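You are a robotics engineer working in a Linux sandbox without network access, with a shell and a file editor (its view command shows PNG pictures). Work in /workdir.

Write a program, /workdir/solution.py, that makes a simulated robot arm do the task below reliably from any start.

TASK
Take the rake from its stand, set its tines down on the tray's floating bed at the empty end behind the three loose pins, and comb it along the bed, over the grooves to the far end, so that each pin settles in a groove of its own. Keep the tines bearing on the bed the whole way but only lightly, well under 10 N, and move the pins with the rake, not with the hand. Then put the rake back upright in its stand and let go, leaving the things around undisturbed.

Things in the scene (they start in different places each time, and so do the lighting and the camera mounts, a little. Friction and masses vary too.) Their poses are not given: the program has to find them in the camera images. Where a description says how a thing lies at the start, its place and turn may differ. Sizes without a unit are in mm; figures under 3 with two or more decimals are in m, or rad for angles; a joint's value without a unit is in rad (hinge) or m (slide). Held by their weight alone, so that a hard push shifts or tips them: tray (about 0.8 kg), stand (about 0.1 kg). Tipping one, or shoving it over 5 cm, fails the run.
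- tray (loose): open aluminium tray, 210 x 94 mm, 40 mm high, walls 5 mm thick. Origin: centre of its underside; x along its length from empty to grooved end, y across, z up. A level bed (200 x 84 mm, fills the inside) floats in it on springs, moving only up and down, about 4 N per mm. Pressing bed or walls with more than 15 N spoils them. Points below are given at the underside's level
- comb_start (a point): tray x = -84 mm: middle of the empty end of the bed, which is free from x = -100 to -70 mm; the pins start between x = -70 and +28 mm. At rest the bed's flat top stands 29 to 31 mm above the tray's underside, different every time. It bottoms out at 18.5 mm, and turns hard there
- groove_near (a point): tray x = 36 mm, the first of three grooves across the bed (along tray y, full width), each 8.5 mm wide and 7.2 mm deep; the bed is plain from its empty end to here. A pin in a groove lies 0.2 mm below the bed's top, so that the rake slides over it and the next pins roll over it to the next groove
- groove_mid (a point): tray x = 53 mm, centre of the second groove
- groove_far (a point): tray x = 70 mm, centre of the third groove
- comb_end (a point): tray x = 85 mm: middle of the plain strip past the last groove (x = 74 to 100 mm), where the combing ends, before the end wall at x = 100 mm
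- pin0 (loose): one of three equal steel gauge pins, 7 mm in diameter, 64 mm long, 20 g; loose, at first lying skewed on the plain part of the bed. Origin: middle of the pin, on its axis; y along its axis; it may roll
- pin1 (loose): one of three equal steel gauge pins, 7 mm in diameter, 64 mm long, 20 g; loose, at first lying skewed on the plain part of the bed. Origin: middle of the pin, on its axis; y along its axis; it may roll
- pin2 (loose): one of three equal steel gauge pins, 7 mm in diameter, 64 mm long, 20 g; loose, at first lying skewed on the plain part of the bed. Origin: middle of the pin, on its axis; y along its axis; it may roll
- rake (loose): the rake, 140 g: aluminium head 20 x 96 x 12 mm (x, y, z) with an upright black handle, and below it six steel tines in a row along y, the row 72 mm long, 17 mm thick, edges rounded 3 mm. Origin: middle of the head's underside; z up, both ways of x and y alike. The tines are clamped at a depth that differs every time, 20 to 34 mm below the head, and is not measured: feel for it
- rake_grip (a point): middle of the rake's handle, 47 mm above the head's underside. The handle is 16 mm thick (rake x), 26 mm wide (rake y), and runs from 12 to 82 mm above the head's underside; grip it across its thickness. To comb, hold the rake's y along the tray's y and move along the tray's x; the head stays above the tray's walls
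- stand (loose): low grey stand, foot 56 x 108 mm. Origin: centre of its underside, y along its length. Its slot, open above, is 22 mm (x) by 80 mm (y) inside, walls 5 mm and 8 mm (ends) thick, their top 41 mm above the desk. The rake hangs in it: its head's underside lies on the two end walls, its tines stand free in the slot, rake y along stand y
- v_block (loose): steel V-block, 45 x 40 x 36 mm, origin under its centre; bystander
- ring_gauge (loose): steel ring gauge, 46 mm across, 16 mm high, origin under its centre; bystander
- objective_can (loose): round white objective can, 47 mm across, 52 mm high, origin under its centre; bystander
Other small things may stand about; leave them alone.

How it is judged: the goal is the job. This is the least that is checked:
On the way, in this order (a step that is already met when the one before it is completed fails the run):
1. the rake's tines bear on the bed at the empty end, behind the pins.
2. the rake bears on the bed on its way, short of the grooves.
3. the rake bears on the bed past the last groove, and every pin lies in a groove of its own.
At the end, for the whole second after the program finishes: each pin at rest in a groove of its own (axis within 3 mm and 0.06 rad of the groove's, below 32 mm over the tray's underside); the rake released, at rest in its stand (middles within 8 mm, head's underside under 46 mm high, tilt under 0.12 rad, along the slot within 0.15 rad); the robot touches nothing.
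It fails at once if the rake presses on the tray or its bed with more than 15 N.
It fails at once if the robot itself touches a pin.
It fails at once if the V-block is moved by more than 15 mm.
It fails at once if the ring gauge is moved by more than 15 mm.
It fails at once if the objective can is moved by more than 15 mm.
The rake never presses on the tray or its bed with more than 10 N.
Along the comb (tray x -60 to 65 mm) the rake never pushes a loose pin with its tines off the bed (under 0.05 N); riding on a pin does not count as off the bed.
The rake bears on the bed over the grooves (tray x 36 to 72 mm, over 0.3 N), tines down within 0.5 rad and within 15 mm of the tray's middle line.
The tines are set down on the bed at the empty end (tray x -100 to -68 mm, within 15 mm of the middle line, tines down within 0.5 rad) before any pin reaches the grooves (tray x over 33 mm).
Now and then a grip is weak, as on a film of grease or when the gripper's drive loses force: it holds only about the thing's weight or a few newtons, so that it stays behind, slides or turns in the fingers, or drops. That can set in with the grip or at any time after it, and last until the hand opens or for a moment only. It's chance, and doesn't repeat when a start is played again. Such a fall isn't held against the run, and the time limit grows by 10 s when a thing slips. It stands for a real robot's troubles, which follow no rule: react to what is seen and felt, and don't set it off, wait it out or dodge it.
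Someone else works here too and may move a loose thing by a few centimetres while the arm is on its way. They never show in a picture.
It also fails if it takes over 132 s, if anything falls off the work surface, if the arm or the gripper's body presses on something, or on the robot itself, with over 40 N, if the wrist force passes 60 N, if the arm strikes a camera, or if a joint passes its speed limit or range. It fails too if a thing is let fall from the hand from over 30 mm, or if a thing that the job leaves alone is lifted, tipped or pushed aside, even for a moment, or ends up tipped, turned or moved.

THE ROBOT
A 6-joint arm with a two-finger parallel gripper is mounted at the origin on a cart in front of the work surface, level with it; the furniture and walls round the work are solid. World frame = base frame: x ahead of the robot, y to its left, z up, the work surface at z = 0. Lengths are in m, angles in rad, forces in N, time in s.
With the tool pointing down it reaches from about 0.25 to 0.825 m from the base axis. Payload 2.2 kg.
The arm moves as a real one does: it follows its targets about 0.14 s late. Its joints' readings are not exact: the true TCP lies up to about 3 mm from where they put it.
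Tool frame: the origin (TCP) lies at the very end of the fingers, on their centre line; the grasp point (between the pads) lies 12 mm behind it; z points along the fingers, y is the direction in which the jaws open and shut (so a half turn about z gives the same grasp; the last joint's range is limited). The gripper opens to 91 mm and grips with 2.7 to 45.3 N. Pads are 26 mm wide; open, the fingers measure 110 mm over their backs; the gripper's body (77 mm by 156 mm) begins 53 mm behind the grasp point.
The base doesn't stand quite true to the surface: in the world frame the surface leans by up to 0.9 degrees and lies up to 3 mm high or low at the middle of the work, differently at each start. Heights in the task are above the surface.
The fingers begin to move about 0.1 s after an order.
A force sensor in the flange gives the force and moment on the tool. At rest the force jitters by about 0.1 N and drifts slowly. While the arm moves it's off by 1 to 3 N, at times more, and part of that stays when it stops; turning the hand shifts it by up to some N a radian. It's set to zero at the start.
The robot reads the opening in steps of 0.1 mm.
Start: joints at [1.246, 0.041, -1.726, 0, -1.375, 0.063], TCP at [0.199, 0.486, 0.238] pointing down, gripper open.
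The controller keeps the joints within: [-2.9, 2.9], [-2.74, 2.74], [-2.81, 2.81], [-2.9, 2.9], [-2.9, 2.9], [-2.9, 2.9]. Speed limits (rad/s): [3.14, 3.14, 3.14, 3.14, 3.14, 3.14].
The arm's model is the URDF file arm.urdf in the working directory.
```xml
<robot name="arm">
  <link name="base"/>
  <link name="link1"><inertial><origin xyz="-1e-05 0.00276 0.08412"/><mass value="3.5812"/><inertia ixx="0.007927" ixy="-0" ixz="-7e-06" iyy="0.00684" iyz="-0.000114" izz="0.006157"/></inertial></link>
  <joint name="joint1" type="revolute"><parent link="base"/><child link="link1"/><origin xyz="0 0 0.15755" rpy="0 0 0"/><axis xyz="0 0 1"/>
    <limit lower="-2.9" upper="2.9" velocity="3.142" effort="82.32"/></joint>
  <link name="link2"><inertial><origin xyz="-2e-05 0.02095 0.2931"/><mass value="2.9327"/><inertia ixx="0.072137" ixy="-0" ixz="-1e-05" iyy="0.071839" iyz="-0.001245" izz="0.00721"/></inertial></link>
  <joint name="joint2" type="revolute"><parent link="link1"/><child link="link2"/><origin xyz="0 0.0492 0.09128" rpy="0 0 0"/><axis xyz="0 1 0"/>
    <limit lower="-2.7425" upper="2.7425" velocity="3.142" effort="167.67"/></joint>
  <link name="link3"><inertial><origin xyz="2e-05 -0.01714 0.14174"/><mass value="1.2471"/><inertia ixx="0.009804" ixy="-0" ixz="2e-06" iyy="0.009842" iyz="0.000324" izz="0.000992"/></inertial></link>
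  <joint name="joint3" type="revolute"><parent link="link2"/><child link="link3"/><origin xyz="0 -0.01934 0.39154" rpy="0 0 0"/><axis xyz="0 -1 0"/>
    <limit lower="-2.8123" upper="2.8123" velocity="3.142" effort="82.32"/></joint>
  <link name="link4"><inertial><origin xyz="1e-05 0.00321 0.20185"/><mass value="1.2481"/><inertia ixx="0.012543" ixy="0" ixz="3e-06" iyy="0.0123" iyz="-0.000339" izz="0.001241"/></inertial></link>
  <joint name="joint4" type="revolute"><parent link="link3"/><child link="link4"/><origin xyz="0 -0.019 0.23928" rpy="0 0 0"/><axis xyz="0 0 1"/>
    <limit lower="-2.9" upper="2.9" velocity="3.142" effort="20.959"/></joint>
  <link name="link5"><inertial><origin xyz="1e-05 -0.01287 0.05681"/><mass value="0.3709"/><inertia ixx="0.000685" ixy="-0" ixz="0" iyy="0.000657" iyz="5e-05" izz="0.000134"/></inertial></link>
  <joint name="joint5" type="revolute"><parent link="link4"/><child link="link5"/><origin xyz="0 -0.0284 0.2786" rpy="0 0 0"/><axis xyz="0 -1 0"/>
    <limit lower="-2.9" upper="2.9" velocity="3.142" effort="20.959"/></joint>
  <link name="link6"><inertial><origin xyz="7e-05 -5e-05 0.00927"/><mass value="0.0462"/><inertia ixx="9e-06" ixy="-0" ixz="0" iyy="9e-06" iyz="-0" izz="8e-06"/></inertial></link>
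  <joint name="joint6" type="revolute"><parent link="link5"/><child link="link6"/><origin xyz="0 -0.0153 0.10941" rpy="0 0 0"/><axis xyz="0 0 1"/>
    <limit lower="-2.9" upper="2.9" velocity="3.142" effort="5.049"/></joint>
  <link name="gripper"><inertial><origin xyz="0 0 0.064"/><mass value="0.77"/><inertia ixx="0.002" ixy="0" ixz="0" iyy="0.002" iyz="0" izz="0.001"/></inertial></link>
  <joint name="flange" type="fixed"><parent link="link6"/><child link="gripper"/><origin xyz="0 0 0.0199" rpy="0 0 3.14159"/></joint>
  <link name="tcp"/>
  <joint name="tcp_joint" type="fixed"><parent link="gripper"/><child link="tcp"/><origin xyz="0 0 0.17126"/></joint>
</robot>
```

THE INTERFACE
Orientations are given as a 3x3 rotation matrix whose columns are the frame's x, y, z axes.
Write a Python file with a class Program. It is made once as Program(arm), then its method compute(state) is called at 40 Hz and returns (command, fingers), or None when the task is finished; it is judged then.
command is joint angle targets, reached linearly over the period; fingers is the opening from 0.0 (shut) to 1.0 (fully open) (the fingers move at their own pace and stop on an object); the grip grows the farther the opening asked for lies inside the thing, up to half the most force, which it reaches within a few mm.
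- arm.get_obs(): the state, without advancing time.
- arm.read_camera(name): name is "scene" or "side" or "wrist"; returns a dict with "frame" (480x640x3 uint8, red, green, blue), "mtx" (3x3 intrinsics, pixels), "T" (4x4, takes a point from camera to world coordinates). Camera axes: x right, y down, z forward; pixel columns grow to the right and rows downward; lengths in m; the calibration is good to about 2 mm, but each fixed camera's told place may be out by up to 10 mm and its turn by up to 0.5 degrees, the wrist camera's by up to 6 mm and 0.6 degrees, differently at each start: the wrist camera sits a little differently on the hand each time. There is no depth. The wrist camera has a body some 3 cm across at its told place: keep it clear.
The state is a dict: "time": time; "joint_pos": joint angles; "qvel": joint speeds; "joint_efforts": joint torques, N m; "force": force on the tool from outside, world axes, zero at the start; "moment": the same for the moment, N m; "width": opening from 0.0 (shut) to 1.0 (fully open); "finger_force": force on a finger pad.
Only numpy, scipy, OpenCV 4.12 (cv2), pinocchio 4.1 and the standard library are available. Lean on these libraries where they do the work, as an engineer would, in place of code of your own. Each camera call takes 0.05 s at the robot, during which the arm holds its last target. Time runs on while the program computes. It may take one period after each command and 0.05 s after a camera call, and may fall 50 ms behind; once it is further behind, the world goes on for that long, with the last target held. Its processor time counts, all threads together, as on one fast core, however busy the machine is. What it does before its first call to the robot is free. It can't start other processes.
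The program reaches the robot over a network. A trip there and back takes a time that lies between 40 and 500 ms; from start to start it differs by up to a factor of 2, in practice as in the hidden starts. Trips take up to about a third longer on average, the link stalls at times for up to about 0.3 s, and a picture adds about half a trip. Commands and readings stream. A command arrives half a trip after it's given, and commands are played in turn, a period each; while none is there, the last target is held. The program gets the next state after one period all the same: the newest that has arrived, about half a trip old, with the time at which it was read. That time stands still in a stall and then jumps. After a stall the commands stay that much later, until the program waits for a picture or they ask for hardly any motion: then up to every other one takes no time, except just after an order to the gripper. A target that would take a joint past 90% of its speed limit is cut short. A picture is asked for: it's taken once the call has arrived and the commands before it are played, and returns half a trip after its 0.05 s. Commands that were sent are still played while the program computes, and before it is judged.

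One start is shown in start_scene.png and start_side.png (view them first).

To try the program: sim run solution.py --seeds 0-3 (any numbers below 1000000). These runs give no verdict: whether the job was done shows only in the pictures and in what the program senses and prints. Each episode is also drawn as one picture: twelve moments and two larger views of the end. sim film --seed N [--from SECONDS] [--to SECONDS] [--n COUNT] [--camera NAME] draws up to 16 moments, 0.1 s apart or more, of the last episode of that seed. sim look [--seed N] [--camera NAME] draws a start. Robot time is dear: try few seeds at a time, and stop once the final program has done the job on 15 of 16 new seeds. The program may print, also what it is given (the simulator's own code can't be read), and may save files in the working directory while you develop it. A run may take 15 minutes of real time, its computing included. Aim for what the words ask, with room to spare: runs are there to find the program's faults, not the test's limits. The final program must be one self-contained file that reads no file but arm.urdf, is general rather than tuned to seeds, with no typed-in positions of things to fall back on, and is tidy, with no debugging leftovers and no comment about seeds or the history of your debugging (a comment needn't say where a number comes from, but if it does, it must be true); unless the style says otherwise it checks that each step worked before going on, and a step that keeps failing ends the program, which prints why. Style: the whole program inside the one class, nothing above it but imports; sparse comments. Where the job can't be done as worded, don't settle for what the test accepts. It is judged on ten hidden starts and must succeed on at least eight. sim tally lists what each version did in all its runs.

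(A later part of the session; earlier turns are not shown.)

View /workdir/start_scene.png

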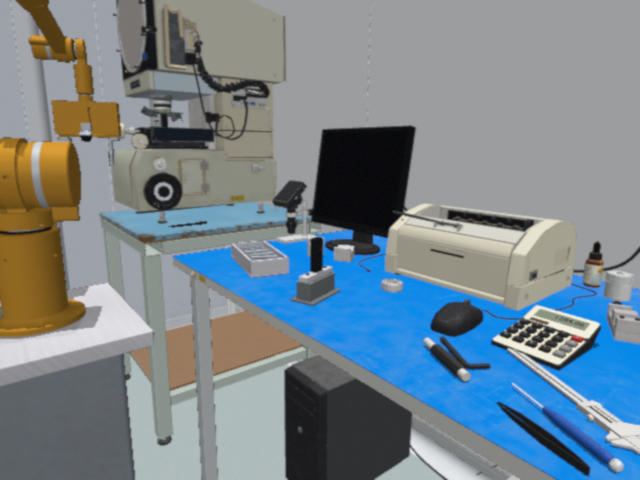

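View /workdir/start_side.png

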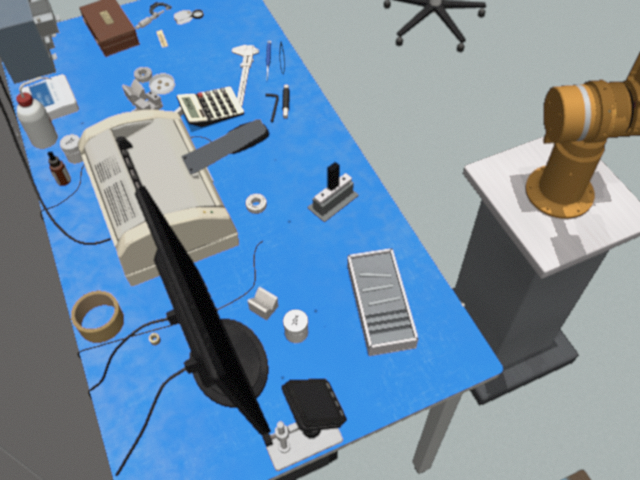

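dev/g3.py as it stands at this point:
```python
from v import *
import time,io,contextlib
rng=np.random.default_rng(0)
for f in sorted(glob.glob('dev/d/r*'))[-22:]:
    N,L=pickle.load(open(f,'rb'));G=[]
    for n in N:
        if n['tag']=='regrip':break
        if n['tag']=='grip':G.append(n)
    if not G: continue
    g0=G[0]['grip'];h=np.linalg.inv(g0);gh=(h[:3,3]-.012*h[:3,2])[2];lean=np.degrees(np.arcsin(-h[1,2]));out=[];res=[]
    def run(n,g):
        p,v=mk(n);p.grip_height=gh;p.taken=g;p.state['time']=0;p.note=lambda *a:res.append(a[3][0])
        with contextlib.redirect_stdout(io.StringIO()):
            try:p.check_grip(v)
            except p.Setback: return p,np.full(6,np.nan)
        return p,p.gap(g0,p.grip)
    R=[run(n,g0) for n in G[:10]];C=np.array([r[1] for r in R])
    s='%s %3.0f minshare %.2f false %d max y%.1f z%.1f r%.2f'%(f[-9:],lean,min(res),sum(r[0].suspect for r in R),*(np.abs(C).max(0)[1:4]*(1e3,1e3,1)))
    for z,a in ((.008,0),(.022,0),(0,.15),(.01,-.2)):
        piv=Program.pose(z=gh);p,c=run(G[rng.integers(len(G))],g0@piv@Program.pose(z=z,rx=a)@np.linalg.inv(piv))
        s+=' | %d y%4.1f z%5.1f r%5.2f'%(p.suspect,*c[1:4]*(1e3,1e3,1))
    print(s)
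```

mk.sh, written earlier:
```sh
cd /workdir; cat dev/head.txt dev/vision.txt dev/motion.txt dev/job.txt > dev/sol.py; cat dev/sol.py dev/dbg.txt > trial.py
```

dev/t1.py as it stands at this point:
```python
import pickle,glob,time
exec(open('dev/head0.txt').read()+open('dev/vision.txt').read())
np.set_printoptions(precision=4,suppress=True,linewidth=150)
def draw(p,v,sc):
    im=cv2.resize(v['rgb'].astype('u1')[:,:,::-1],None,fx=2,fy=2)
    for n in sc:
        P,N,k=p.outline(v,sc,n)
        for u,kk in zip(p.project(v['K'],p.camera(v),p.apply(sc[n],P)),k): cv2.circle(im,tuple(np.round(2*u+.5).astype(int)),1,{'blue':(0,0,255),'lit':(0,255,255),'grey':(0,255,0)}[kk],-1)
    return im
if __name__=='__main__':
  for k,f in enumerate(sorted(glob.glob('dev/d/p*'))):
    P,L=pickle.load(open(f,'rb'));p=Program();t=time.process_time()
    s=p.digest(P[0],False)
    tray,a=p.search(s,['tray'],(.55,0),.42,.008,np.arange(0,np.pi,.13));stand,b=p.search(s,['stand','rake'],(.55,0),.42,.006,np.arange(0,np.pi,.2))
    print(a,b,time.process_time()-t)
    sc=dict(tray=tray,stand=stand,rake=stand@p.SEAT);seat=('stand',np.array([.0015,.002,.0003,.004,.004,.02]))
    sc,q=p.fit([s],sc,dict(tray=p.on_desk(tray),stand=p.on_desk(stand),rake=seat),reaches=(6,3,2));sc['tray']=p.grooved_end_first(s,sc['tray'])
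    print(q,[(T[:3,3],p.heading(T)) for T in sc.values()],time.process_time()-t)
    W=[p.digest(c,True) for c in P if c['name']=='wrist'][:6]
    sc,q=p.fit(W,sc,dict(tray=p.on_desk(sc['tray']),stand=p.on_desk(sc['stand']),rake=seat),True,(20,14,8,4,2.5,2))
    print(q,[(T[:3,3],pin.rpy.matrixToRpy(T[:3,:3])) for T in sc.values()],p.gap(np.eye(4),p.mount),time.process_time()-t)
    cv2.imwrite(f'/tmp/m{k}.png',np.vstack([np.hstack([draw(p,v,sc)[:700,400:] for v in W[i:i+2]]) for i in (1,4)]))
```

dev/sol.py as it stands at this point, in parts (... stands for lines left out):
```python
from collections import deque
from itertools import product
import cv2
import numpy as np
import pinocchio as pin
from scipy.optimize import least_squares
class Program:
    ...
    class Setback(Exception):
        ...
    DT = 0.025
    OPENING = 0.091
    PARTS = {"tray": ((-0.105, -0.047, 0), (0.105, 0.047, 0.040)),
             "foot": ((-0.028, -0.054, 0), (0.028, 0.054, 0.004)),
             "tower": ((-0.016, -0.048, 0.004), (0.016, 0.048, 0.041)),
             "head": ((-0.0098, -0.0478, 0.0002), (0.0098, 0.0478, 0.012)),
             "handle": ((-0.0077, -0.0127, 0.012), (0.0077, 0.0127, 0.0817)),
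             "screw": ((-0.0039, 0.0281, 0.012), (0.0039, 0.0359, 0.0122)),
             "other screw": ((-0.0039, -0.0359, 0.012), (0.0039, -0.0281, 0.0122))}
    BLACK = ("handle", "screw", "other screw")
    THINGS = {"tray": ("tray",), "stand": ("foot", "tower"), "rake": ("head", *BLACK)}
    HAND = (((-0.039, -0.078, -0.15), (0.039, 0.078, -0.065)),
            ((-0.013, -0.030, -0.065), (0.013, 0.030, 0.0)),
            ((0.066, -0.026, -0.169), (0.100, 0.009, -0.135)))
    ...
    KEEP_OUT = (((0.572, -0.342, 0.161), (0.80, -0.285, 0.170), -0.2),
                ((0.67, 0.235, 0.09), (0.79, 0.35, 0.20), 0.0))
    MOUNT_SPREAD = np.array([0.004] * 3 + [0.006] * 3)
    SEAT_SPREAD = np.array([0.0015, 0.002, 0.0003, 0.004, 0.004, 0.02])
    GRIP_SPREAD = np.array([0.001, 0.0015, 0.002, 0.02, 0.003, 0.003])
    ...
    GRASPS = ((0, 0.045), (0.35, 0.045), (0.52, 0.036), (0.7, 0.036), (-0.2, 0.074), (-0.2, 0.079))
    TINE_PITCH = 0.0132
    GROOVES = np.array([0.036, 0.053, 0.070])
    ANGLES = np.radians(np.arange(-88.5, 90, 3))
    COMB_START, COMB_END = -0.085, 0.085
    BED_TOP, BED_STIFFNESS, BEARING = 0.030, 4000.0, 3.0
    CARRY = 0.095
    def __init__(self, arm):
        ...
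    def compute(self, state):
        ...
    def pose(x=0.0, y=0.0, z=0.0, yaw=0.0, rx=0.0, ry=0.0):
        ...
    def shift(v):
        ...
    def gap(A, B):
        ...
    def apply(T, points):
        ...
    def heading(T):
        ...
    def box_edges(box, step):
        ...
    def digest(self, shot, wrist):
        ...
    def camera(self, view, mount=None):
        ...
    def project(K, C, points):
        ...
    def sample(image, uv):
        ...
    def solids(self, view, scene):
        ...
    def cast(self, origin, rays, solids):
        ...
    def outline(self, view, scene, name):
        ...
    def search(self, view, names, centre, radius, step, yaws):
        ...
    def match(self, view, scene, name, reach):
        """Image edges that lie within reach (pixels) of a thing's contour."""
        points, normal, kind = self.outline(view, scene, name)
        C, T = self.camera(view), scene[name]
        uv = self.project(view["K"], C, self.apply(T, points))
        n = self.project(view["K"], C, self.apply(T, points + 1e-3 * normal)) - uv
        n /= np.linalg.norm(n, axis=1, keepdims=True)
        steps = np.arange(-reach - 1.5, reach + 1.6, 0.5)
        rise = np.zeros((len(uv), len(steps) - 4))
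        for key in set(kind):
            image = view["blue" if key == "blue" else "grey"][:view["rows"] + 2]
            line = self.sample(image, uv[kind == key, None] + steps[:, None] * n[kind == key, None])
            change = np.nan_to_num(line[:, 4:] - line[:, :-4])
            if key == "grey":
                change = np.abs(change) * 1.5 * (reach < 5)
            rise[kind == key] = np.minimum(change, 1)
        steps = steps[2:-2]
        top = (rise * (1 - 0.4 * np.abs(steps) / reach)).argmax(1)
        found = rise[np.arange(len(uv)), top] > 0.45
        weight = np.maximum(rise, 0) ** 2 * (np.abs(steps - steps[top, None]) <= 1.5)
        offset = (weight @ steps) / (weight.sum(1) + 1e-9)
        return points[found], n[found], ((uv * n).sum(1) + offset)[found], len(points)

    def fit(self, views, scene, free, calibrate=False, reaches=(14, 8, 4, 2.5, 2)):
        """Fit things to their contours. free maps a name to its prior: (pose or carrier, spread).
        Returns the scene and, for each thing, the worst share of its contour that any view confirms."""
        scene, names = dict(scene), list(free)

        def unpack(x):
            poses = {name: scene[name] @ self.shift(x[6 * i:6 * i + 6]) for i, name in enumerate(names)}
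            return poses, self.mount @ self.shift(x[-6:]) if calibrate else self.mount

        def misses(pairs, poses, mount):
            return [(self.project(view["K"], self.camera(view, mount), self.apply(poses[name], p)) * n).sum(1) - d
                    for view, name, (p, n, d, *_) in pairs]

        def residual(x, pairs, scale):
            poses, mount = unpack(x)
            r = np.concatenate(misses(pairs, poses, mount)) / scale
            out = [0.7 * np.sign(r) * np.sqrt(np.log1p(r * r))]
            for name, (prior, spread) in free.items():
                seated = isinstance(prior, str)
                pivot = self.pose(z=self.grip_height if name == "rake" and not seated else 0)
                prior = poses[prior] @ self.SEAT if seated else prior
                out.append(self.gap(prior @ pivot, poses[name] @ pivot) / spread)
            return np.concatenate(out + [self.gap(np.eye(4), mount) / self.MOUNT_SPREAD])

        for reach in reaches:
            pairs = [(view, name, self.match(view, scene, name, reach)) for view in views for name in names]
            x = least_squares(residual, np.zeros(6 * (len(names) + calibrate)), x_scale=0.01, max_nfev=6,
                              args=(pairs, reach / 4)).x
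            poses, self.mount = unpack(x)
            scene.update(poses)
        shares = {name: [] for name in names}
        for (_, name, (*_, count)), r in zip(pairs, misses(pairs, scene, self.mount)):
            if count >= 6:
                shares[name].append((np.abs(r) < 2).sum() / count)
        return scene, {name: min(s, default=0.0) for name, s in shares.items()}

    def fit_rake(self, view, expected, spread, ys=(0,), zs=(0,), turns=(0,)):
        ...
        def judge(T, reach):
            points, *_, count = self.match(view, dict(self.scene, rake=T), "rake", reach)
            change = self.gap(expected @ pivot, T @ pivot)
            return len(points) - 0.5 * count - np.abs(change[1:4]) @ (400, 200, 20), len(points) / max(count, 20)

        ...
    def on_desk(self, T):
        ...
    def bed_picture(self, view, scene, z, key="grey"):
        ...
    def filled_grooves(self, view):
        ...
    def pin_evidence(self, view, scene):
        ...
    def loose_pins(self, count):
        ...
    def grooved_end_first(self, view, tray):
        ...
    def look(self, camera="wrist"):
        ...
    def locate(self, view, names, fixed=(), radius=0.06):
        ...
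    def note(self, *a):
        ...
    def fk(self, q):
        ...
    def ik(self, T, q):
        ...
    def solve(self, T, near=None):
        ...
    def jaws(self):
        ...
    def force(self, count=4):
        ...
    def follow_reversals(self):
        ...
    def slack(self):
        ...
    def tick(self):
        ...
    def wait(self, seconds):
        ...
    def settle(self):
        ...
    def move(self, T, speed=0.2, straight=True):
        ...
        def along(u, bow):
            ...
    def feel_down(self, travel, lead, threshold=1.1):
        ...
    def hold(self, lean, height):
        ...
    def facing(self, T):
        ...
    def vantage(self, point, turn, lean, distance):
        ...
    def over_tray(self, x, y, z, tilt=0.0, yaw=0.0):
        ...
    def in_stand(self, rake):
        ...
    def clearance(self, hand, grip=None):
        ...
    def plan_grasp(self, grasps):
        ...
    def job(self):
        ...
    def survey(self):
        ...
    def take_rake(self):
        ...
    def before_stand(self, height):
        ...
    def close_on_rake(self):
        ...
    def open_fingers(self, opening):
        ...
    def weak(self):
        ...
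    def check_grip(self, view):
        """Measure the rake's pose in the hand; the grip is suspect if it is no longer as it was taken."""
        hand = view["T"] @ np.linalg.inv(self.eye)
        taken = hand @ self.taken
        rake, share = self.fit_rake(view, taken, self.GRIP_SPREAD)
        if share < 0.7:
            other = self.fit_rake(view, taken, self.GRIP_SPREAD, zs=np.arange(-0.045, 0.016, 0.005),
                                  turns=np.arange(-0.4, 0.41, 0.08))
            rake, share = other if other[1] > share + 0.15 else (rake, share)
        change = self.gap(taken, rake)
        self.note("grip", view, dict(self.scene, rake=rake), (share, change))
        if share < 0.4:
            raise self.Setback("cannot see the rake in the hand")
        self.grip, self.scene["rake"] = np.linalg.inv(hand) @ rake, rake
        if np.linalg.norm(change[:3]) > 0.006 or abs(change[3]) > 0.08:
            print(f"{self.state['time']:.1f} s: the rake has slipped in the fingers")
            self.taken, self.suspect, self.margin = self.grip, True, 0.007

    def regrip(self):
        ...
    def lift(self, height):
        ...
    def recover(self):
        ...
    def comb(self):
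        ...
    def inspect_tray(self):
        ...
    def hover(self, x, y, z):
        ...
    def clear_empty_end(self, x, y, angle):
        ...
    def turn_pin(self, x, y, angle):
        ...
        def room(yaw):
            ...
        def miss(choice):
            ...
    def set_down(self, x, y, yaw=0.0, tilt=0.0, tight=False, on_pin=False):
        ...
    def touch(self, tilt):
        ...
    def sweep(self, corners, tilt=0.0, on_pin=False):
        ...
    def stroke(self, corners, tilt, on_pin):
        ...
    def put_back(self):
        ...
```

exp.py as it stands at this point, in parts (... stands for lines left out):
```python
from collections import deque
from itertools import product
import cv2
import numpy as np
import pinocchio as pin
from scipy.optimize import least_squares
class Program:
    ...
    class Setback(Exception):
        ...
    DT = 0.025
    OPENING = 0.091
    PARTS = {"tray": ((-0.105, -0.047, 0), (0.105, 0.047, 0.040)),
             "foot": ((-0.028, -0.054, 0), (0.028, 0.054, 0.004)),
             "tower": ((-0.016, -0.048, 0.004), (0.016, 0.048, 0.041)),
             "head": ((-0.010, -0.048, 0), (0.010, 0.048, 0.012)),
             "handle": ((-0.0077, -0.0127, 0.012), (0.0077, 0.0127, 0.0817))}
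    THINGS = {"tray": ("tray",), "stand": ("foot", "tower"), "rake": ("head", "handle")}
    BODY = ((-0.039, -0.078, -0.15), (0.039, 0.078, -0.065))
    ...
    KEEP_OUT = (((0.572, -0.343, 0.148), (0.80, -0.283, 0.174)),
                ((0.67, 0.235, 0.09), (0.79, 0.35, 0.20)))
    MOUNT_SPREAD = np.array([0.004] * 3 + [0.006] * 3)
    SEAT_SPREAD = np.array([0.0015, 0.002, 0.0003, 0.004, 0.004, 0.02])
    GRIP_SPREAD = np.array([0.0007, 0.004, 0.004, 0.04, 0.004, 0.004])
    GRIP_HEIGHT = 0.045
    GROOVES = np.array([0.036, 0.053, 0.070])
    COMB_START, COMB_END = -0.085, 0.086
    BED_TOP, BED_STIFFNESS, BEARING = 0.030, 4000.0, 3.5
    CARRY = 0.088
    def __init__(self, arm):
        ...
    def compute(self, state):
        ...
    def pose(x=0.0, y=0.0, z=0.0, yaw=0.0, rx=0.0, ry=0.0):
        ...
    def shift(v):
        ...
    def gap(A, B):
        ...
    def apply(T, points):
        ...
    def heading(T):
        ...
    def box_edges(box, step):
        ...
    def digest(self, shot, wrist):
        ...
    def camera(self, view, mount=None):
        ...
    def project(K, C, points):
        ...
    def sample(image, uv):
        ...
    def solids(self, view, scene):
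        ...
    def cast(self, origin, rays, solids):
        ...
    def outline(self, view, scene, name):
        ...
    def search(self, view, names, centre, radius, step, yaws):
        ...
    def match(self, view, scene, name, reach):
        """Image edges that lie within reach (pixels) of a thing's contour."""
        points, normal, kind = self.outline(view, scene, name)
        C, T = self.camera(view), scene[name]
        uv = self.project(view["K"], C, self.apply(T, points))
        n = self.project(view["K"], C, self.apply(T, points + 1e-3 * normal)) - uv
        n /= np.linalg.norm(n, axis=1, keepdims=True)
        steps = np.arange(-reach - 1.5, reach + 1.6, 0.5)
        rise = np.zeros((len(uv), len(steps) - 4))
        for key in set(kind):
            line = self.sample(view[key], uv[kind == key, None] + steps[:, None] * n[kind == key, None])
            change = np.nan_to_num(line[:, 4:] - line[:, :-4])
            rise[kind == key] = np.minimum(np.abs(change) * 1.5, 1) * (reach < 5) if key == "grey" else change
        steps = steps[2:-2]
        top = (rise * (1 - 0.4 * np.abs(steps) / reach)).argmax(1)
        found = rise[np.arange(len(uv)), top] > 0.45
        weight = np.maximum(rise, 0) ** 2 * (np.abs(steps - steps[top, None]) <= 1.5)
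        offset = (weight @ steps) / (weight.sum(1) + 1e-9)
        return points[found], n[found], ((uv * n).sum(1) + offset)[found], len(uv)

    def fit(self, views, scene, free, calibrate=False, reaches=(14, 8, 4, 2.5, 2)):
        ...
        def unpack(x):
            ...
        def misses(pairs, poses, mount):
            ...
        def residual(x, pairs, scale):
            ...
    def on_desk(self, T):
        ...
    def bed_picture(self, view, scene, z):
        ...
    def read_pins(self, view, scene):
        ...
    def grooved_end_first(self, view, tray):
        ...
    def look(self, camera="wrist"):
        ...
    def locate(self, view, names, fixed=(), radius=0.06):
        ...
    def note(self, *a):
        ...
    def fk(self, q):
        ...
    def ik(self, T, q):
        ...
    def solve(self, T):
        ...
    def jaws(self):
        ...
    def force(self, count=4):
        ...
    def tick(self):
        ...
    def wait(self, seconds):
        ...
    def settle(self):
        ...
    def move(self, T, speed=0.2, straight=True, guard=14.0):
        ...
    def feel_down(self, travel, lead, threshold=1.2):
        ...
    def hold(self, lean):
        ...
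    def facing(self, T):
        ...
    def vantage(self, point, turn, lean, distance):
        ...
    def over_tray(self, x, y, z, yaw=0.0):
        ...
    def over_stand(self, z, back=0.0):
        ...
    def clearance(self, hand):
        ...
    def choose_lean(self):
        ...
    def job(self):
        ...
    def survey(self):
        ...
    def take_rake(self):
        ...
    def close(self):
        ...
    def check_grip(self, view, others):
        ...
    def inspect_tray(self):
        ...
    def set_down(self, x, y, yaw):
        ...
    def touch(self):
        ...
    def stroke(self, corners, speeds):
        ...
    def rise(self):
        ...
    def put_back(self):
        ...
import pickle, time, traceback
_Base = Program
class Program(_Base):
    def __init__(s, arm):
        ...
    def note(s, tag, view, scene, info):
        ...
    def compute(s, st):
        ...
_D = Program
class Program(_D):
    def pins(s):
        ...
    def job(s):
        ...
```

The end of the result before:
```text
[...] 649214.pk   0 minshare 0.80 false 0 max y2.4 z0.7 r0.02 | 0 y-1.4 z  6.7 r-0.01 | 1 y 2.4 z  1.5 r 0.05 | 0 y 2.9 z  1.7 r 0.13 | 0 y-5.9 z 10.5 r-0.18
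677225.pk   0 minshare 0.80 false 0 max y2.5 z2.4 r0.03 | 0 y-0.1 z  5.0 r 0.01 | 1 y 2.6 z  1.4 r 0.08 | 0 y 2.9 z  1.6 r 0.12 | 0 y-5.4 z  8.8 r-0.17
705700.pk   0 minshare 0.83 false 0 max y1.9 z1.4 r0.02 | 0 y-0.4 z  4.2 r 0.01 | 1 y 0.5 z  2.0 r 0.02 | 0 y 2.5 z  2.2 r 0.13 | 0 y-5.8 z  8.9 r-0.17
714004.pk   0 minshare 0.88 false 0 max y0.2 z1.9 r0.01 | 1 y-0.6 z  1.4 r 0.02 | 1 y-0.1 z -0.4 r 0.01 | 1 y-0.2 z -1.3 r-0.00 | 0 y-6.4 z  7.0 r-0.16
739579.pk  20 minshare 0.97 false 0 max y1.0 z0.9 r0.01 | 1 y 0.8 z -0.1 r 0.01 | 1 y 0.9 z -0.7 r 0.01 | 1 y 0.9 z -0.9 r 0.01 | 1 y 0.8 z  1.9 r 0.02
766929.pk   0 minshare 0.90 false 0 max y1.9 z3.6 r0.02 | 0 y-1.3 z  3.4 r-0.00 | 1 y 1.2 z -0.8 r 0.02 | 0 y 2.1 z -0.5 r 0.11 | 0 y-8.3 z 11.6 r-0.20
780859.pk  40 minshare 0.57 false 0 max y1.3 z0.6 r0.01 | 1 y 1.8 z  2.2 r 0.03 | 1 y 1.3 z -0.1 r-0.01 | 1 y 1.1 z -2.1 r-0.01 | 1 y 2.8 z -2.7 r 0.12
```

```bash
cd /workdir && python - <<'E'
v=open('dev/vision.txt').read()
v=v.replace('''        return points[found], n[found], ((uv * n).sum(1) + offset)[found], len(points)''','''        return points[found], n[found], ((uv * n).sum(1) + offset)[found], n''')
v=v.replace('''        """Image edges that lie within reach (pixels) of a thing's contour."""''','''        """Image edges within reach (pixels) of a thing's contour: points, normals, offsets; and all normals in sight."""''')
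v=v.replace('''(*_, count)), r in zip(pairs, misses(pairs, scene, self.mount)):
            if count >= 6:
                shares[name].append((np.abs(r) < 2).sum() / count)''','''(*_, sought)), r in zip(pairs, misses(pairs, scene, self.mount)):
            if len(sought) >= 6:
                shares[name].append((np.abs(r) < 2).sum() / len(sought))''')
v=v.replace('''            points, *_, count = self.match(view, dict(self.scene, rake=T), "rake", reach)
            change = self.gap(expected @ pivot, T @ pivot)
            return len(points) - 0.5 * count - np.abs(change[1:4]) @ (400, 200, 20), len(points) / max(count, 20)
''','''            _, found, _, sought = self.match(view, dict(self.scene, rake=T), "rake", reach)
            found, sought = ((n[:, 1] ** 2 + 0.15).sum() for n in (found, sought))  # edges across the slide tell most
            change = self.gap(expected @ pivot, T @ pivot)
            return found - 0.5 * sought - np.abs(change[1:4]) @ (300, 100, 10), found / max(sought, 10)
''')
open('dev/vision.txt','w').write(v)
j=open('dev/job.txt').read()
j=j.replace('''            other = self.fit_rake(view, taken, self.GRIP_SPREAD, zs=np.arange(-0.045, 0.016, 0.005),
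                                  turns=np.arange(-0.4, 0.41, 0.08))''','''            other = self.fit_rake(view, taken, self.GRIP_SPREAD, (-0.003, 0, 0.003), np.arange(-0.045, 0.016, 0.005),
                                  np.arange(-0.4, 0.41, 0.08))''')
open('dev/job.txt','w').write(j)
E
sh dev/mk.sh; python dev/g3.py
```

```text
951825.pk   0 minshare 0.86 false 0 max y2.8 z1.7 r0.02 | 0 y-3.2 z  4.9 r-0.01 | 1 y-3.6 z  7.0 r-0.00 | 1 y-1.6 z  4.0 r 0.07 | 0 y-7.5 z  6.1 r-0.18
275178.pk   0 minshare 0.90 false 0 max y1.2 z1.4 r0.02 | 0 y-0.6 z  4.4 r 0.01 | 1 y 0.1 z  5.4 r 0.06 | 0 y 1.9 z  3.1 r 0.12 | 0 y-6.1 z  8.8 r-0.17
412802.pk   0 minshare 0.97 false 0 max y2.1 z1.1 r0.02 | 0 y-0.5 z  4.5 r 0.01 | 1 y 1.7 z  1.8 r 0.05 | 0 y 2.6 z  1.3 r 0.12 | 0 y-7.7 z 12.4 r-0.20
694097.pk   0 minshare 0.81 false 0 max y1.9 z1.1 r0.02 | 0 y 0.6 z  2.5 r 0.03 | 1 y 1.9 z -2.2 r-0.00 | 0 y 2.2 z  1.8 r 0.12 | 0 y-6.6 z  9.5 r-0.19
866086.pk   0 minshare 0.88 false 0 max y1.5 z1.3 r0.02 | 0 y-0.3 z  4.2 r 0.02 | 1 y 2.2 z  2.2 r 0.14 | 0 y 2.1 z  2.3 r 0.12 | 0 y-6.4 z  9.3 r-0.18
979975.pk   0 minshare 0.83 false 0 max y2.6 z2.2 r0.02 | 0 y-1.1 z  6.4 r-0.01 | 1 y 2.6 z  3.1 r 0.14 | 0 y 2.9 z  1.9 r 0.13 | 1 y 2.0 z  1.4 r 0.04
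076196.pk   0 minshare 0.96 false 0 max y2.0 z2.3 r0.02 | 0 y-1.4 z  6.8 r-0.00 | 1 y 2.1 z  3.1 r 0.13 | 0 y 2.4 z  1.1 r 0.12 | 0 y-6.7 z 10.0 r-0.19
206602.pk  40 minshare 0.80 false 0 max y1.1 z3.7 r0.03 | 1 y-0.7 z -1.2 r-0.03 | 0 y 3.3 z 22.5 r 0.02 | 1 y 0.8 z  0.2 r-0.01 | 1 y-0.2 z -3.5 r-0.01
262666.pk  65 minshare 0.97 false 0 max y2.1 z0.4 r0.03 | 1 y-2.3 z -1.0 r-0.01 | 1 y-1.9 z  0.4 r-0.03 | 1 y-1.9 z  0.1 r-0.03 | 1 y-1.1 z  4.1 r-0.08
273241.pk   0 minshare 0.95 false 0 max y2.3 z1.2 r0.03 | 0 y 0.0 z  3.7 r 0.01 | 1 y 2.4 z  3.2 r 0.14 | 0 y 2.6 z  1.5 r 0.12 | 0 y-6.8 z 10.3 r-0.19
558126.pk -11 minshare 0.82 false 0 max y0.9 z0.8 r0.01 | 0 y-1.7 z  5.0 r-0.01 | 1 y-0.3 z  1.1 r-0.00 | 1 y 0.0 z -1.3 r-0.03 | 1 y-0.0 z  2.2 r 0.02
566439.pk  40 minshare 0.99 false 2 max y4.5 z4.4 r0.03 | 1 y 3.8 z -0.1 r 0.03 | 1 y 3.3 z -3.7 r 0.02 | 1 y 4.5 z -3.9 r 0.03 | 1 y 0.1 z-14.8 r 0.03
571896.pk  40 minshare 0.70 false 0 max y1.0 z1.6 r0.02 | 0 y 1.6 z  5.6 r-0.02 | 1 y 0.6 z  0.0 r-0.00 | 0 y 3.4 z -0.9 r 0.13 | 1 y 2.1 z  4.7 r-0.01
644081.pk   0 minshare 0.80 false 0 max y0.9 z0.5 r0.01 | 0 y-0.8 z  3.6 r 0.01 | 1 y-0.6 z  1.0 r-0.00 | 0 y 1.5 z  2.0 r 0.12 | 0 y-7.5 z 10.3 r-0.18
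649214.pk   0 minshare 0.87 false 0 max y2.4 z0.7 r0.02 | 0 y-1.4 z  6.7 r-0.01 | 1 y 2.4 z  1.5 r 0.05 | 0 y 2.9 z  1.7 r 0.13 | 0 y-5.9 z 10.5 r-0.18
677225.pk   0 minshare 0.70 false 0 max y2.5 z2.4 r0.03 | 0 y-0.1 z  5.0 r 0.01 | 1 y 2.5 z  1.9 r 0.09 | 0 y 2.9 z  1.6 r 0.12 | 0 y-5.4 z  8.8 r-0.17
705700.pk   0 minshare 0.83 false 0 max y1.9 z1.4 r0.02 | 0 y-0.4 z  4.2 r 0.01 | 1 y 0.5 z  2.0 r 0.02 | 0 y 2.5 z  2.2 r 0.13 | 0 y-5.8 z  8.9 r-0.17
714004.pk   0 minshare 0.87 false 0 max y0.2 z1.9 r0.01 | 1 y-0.6 z  1.4 r 0.02 | 1 y-0.1 z -0.4 r 0.01 | 1 y-1.0 z  3.8 r 0.06 | 0 y-6.4 z  7.0 r-0.16
739579.pk  20 minshare 0.94 false 0 max y1.0 z0.9 r0.01 | 1 y 0.8 z -0.1 r 0.01 | 1 y 0.9 z -0.7 r 0.01 | 1 y 1.1 z  1.1 r 0.02 | 1 y 0.8 z  1.9 r 0.02
766929.pk   0 minshare 0.83 false 0 max y1.9 z3.6 r0.02 | 0 y-1.3 z  3.4 r-0.00 | 1 y 1.2 z -0.8 r 0.02 | 0 y 2.1 z -0.5 r 0.11 | 0 y-8.3 z 11.6 r-0.20
780859.pk  40 minshare 0.67 false 0 max y1.3 z0.6 r0.01 | 1 y 1.8 z  2.2 r 0.03 | 1 y 1.3 z -0.0 r-0.01 | 1 y 1.2 z -0.5 r-0.01 | 1 y 1.1 z  1.7 r-0.02
```

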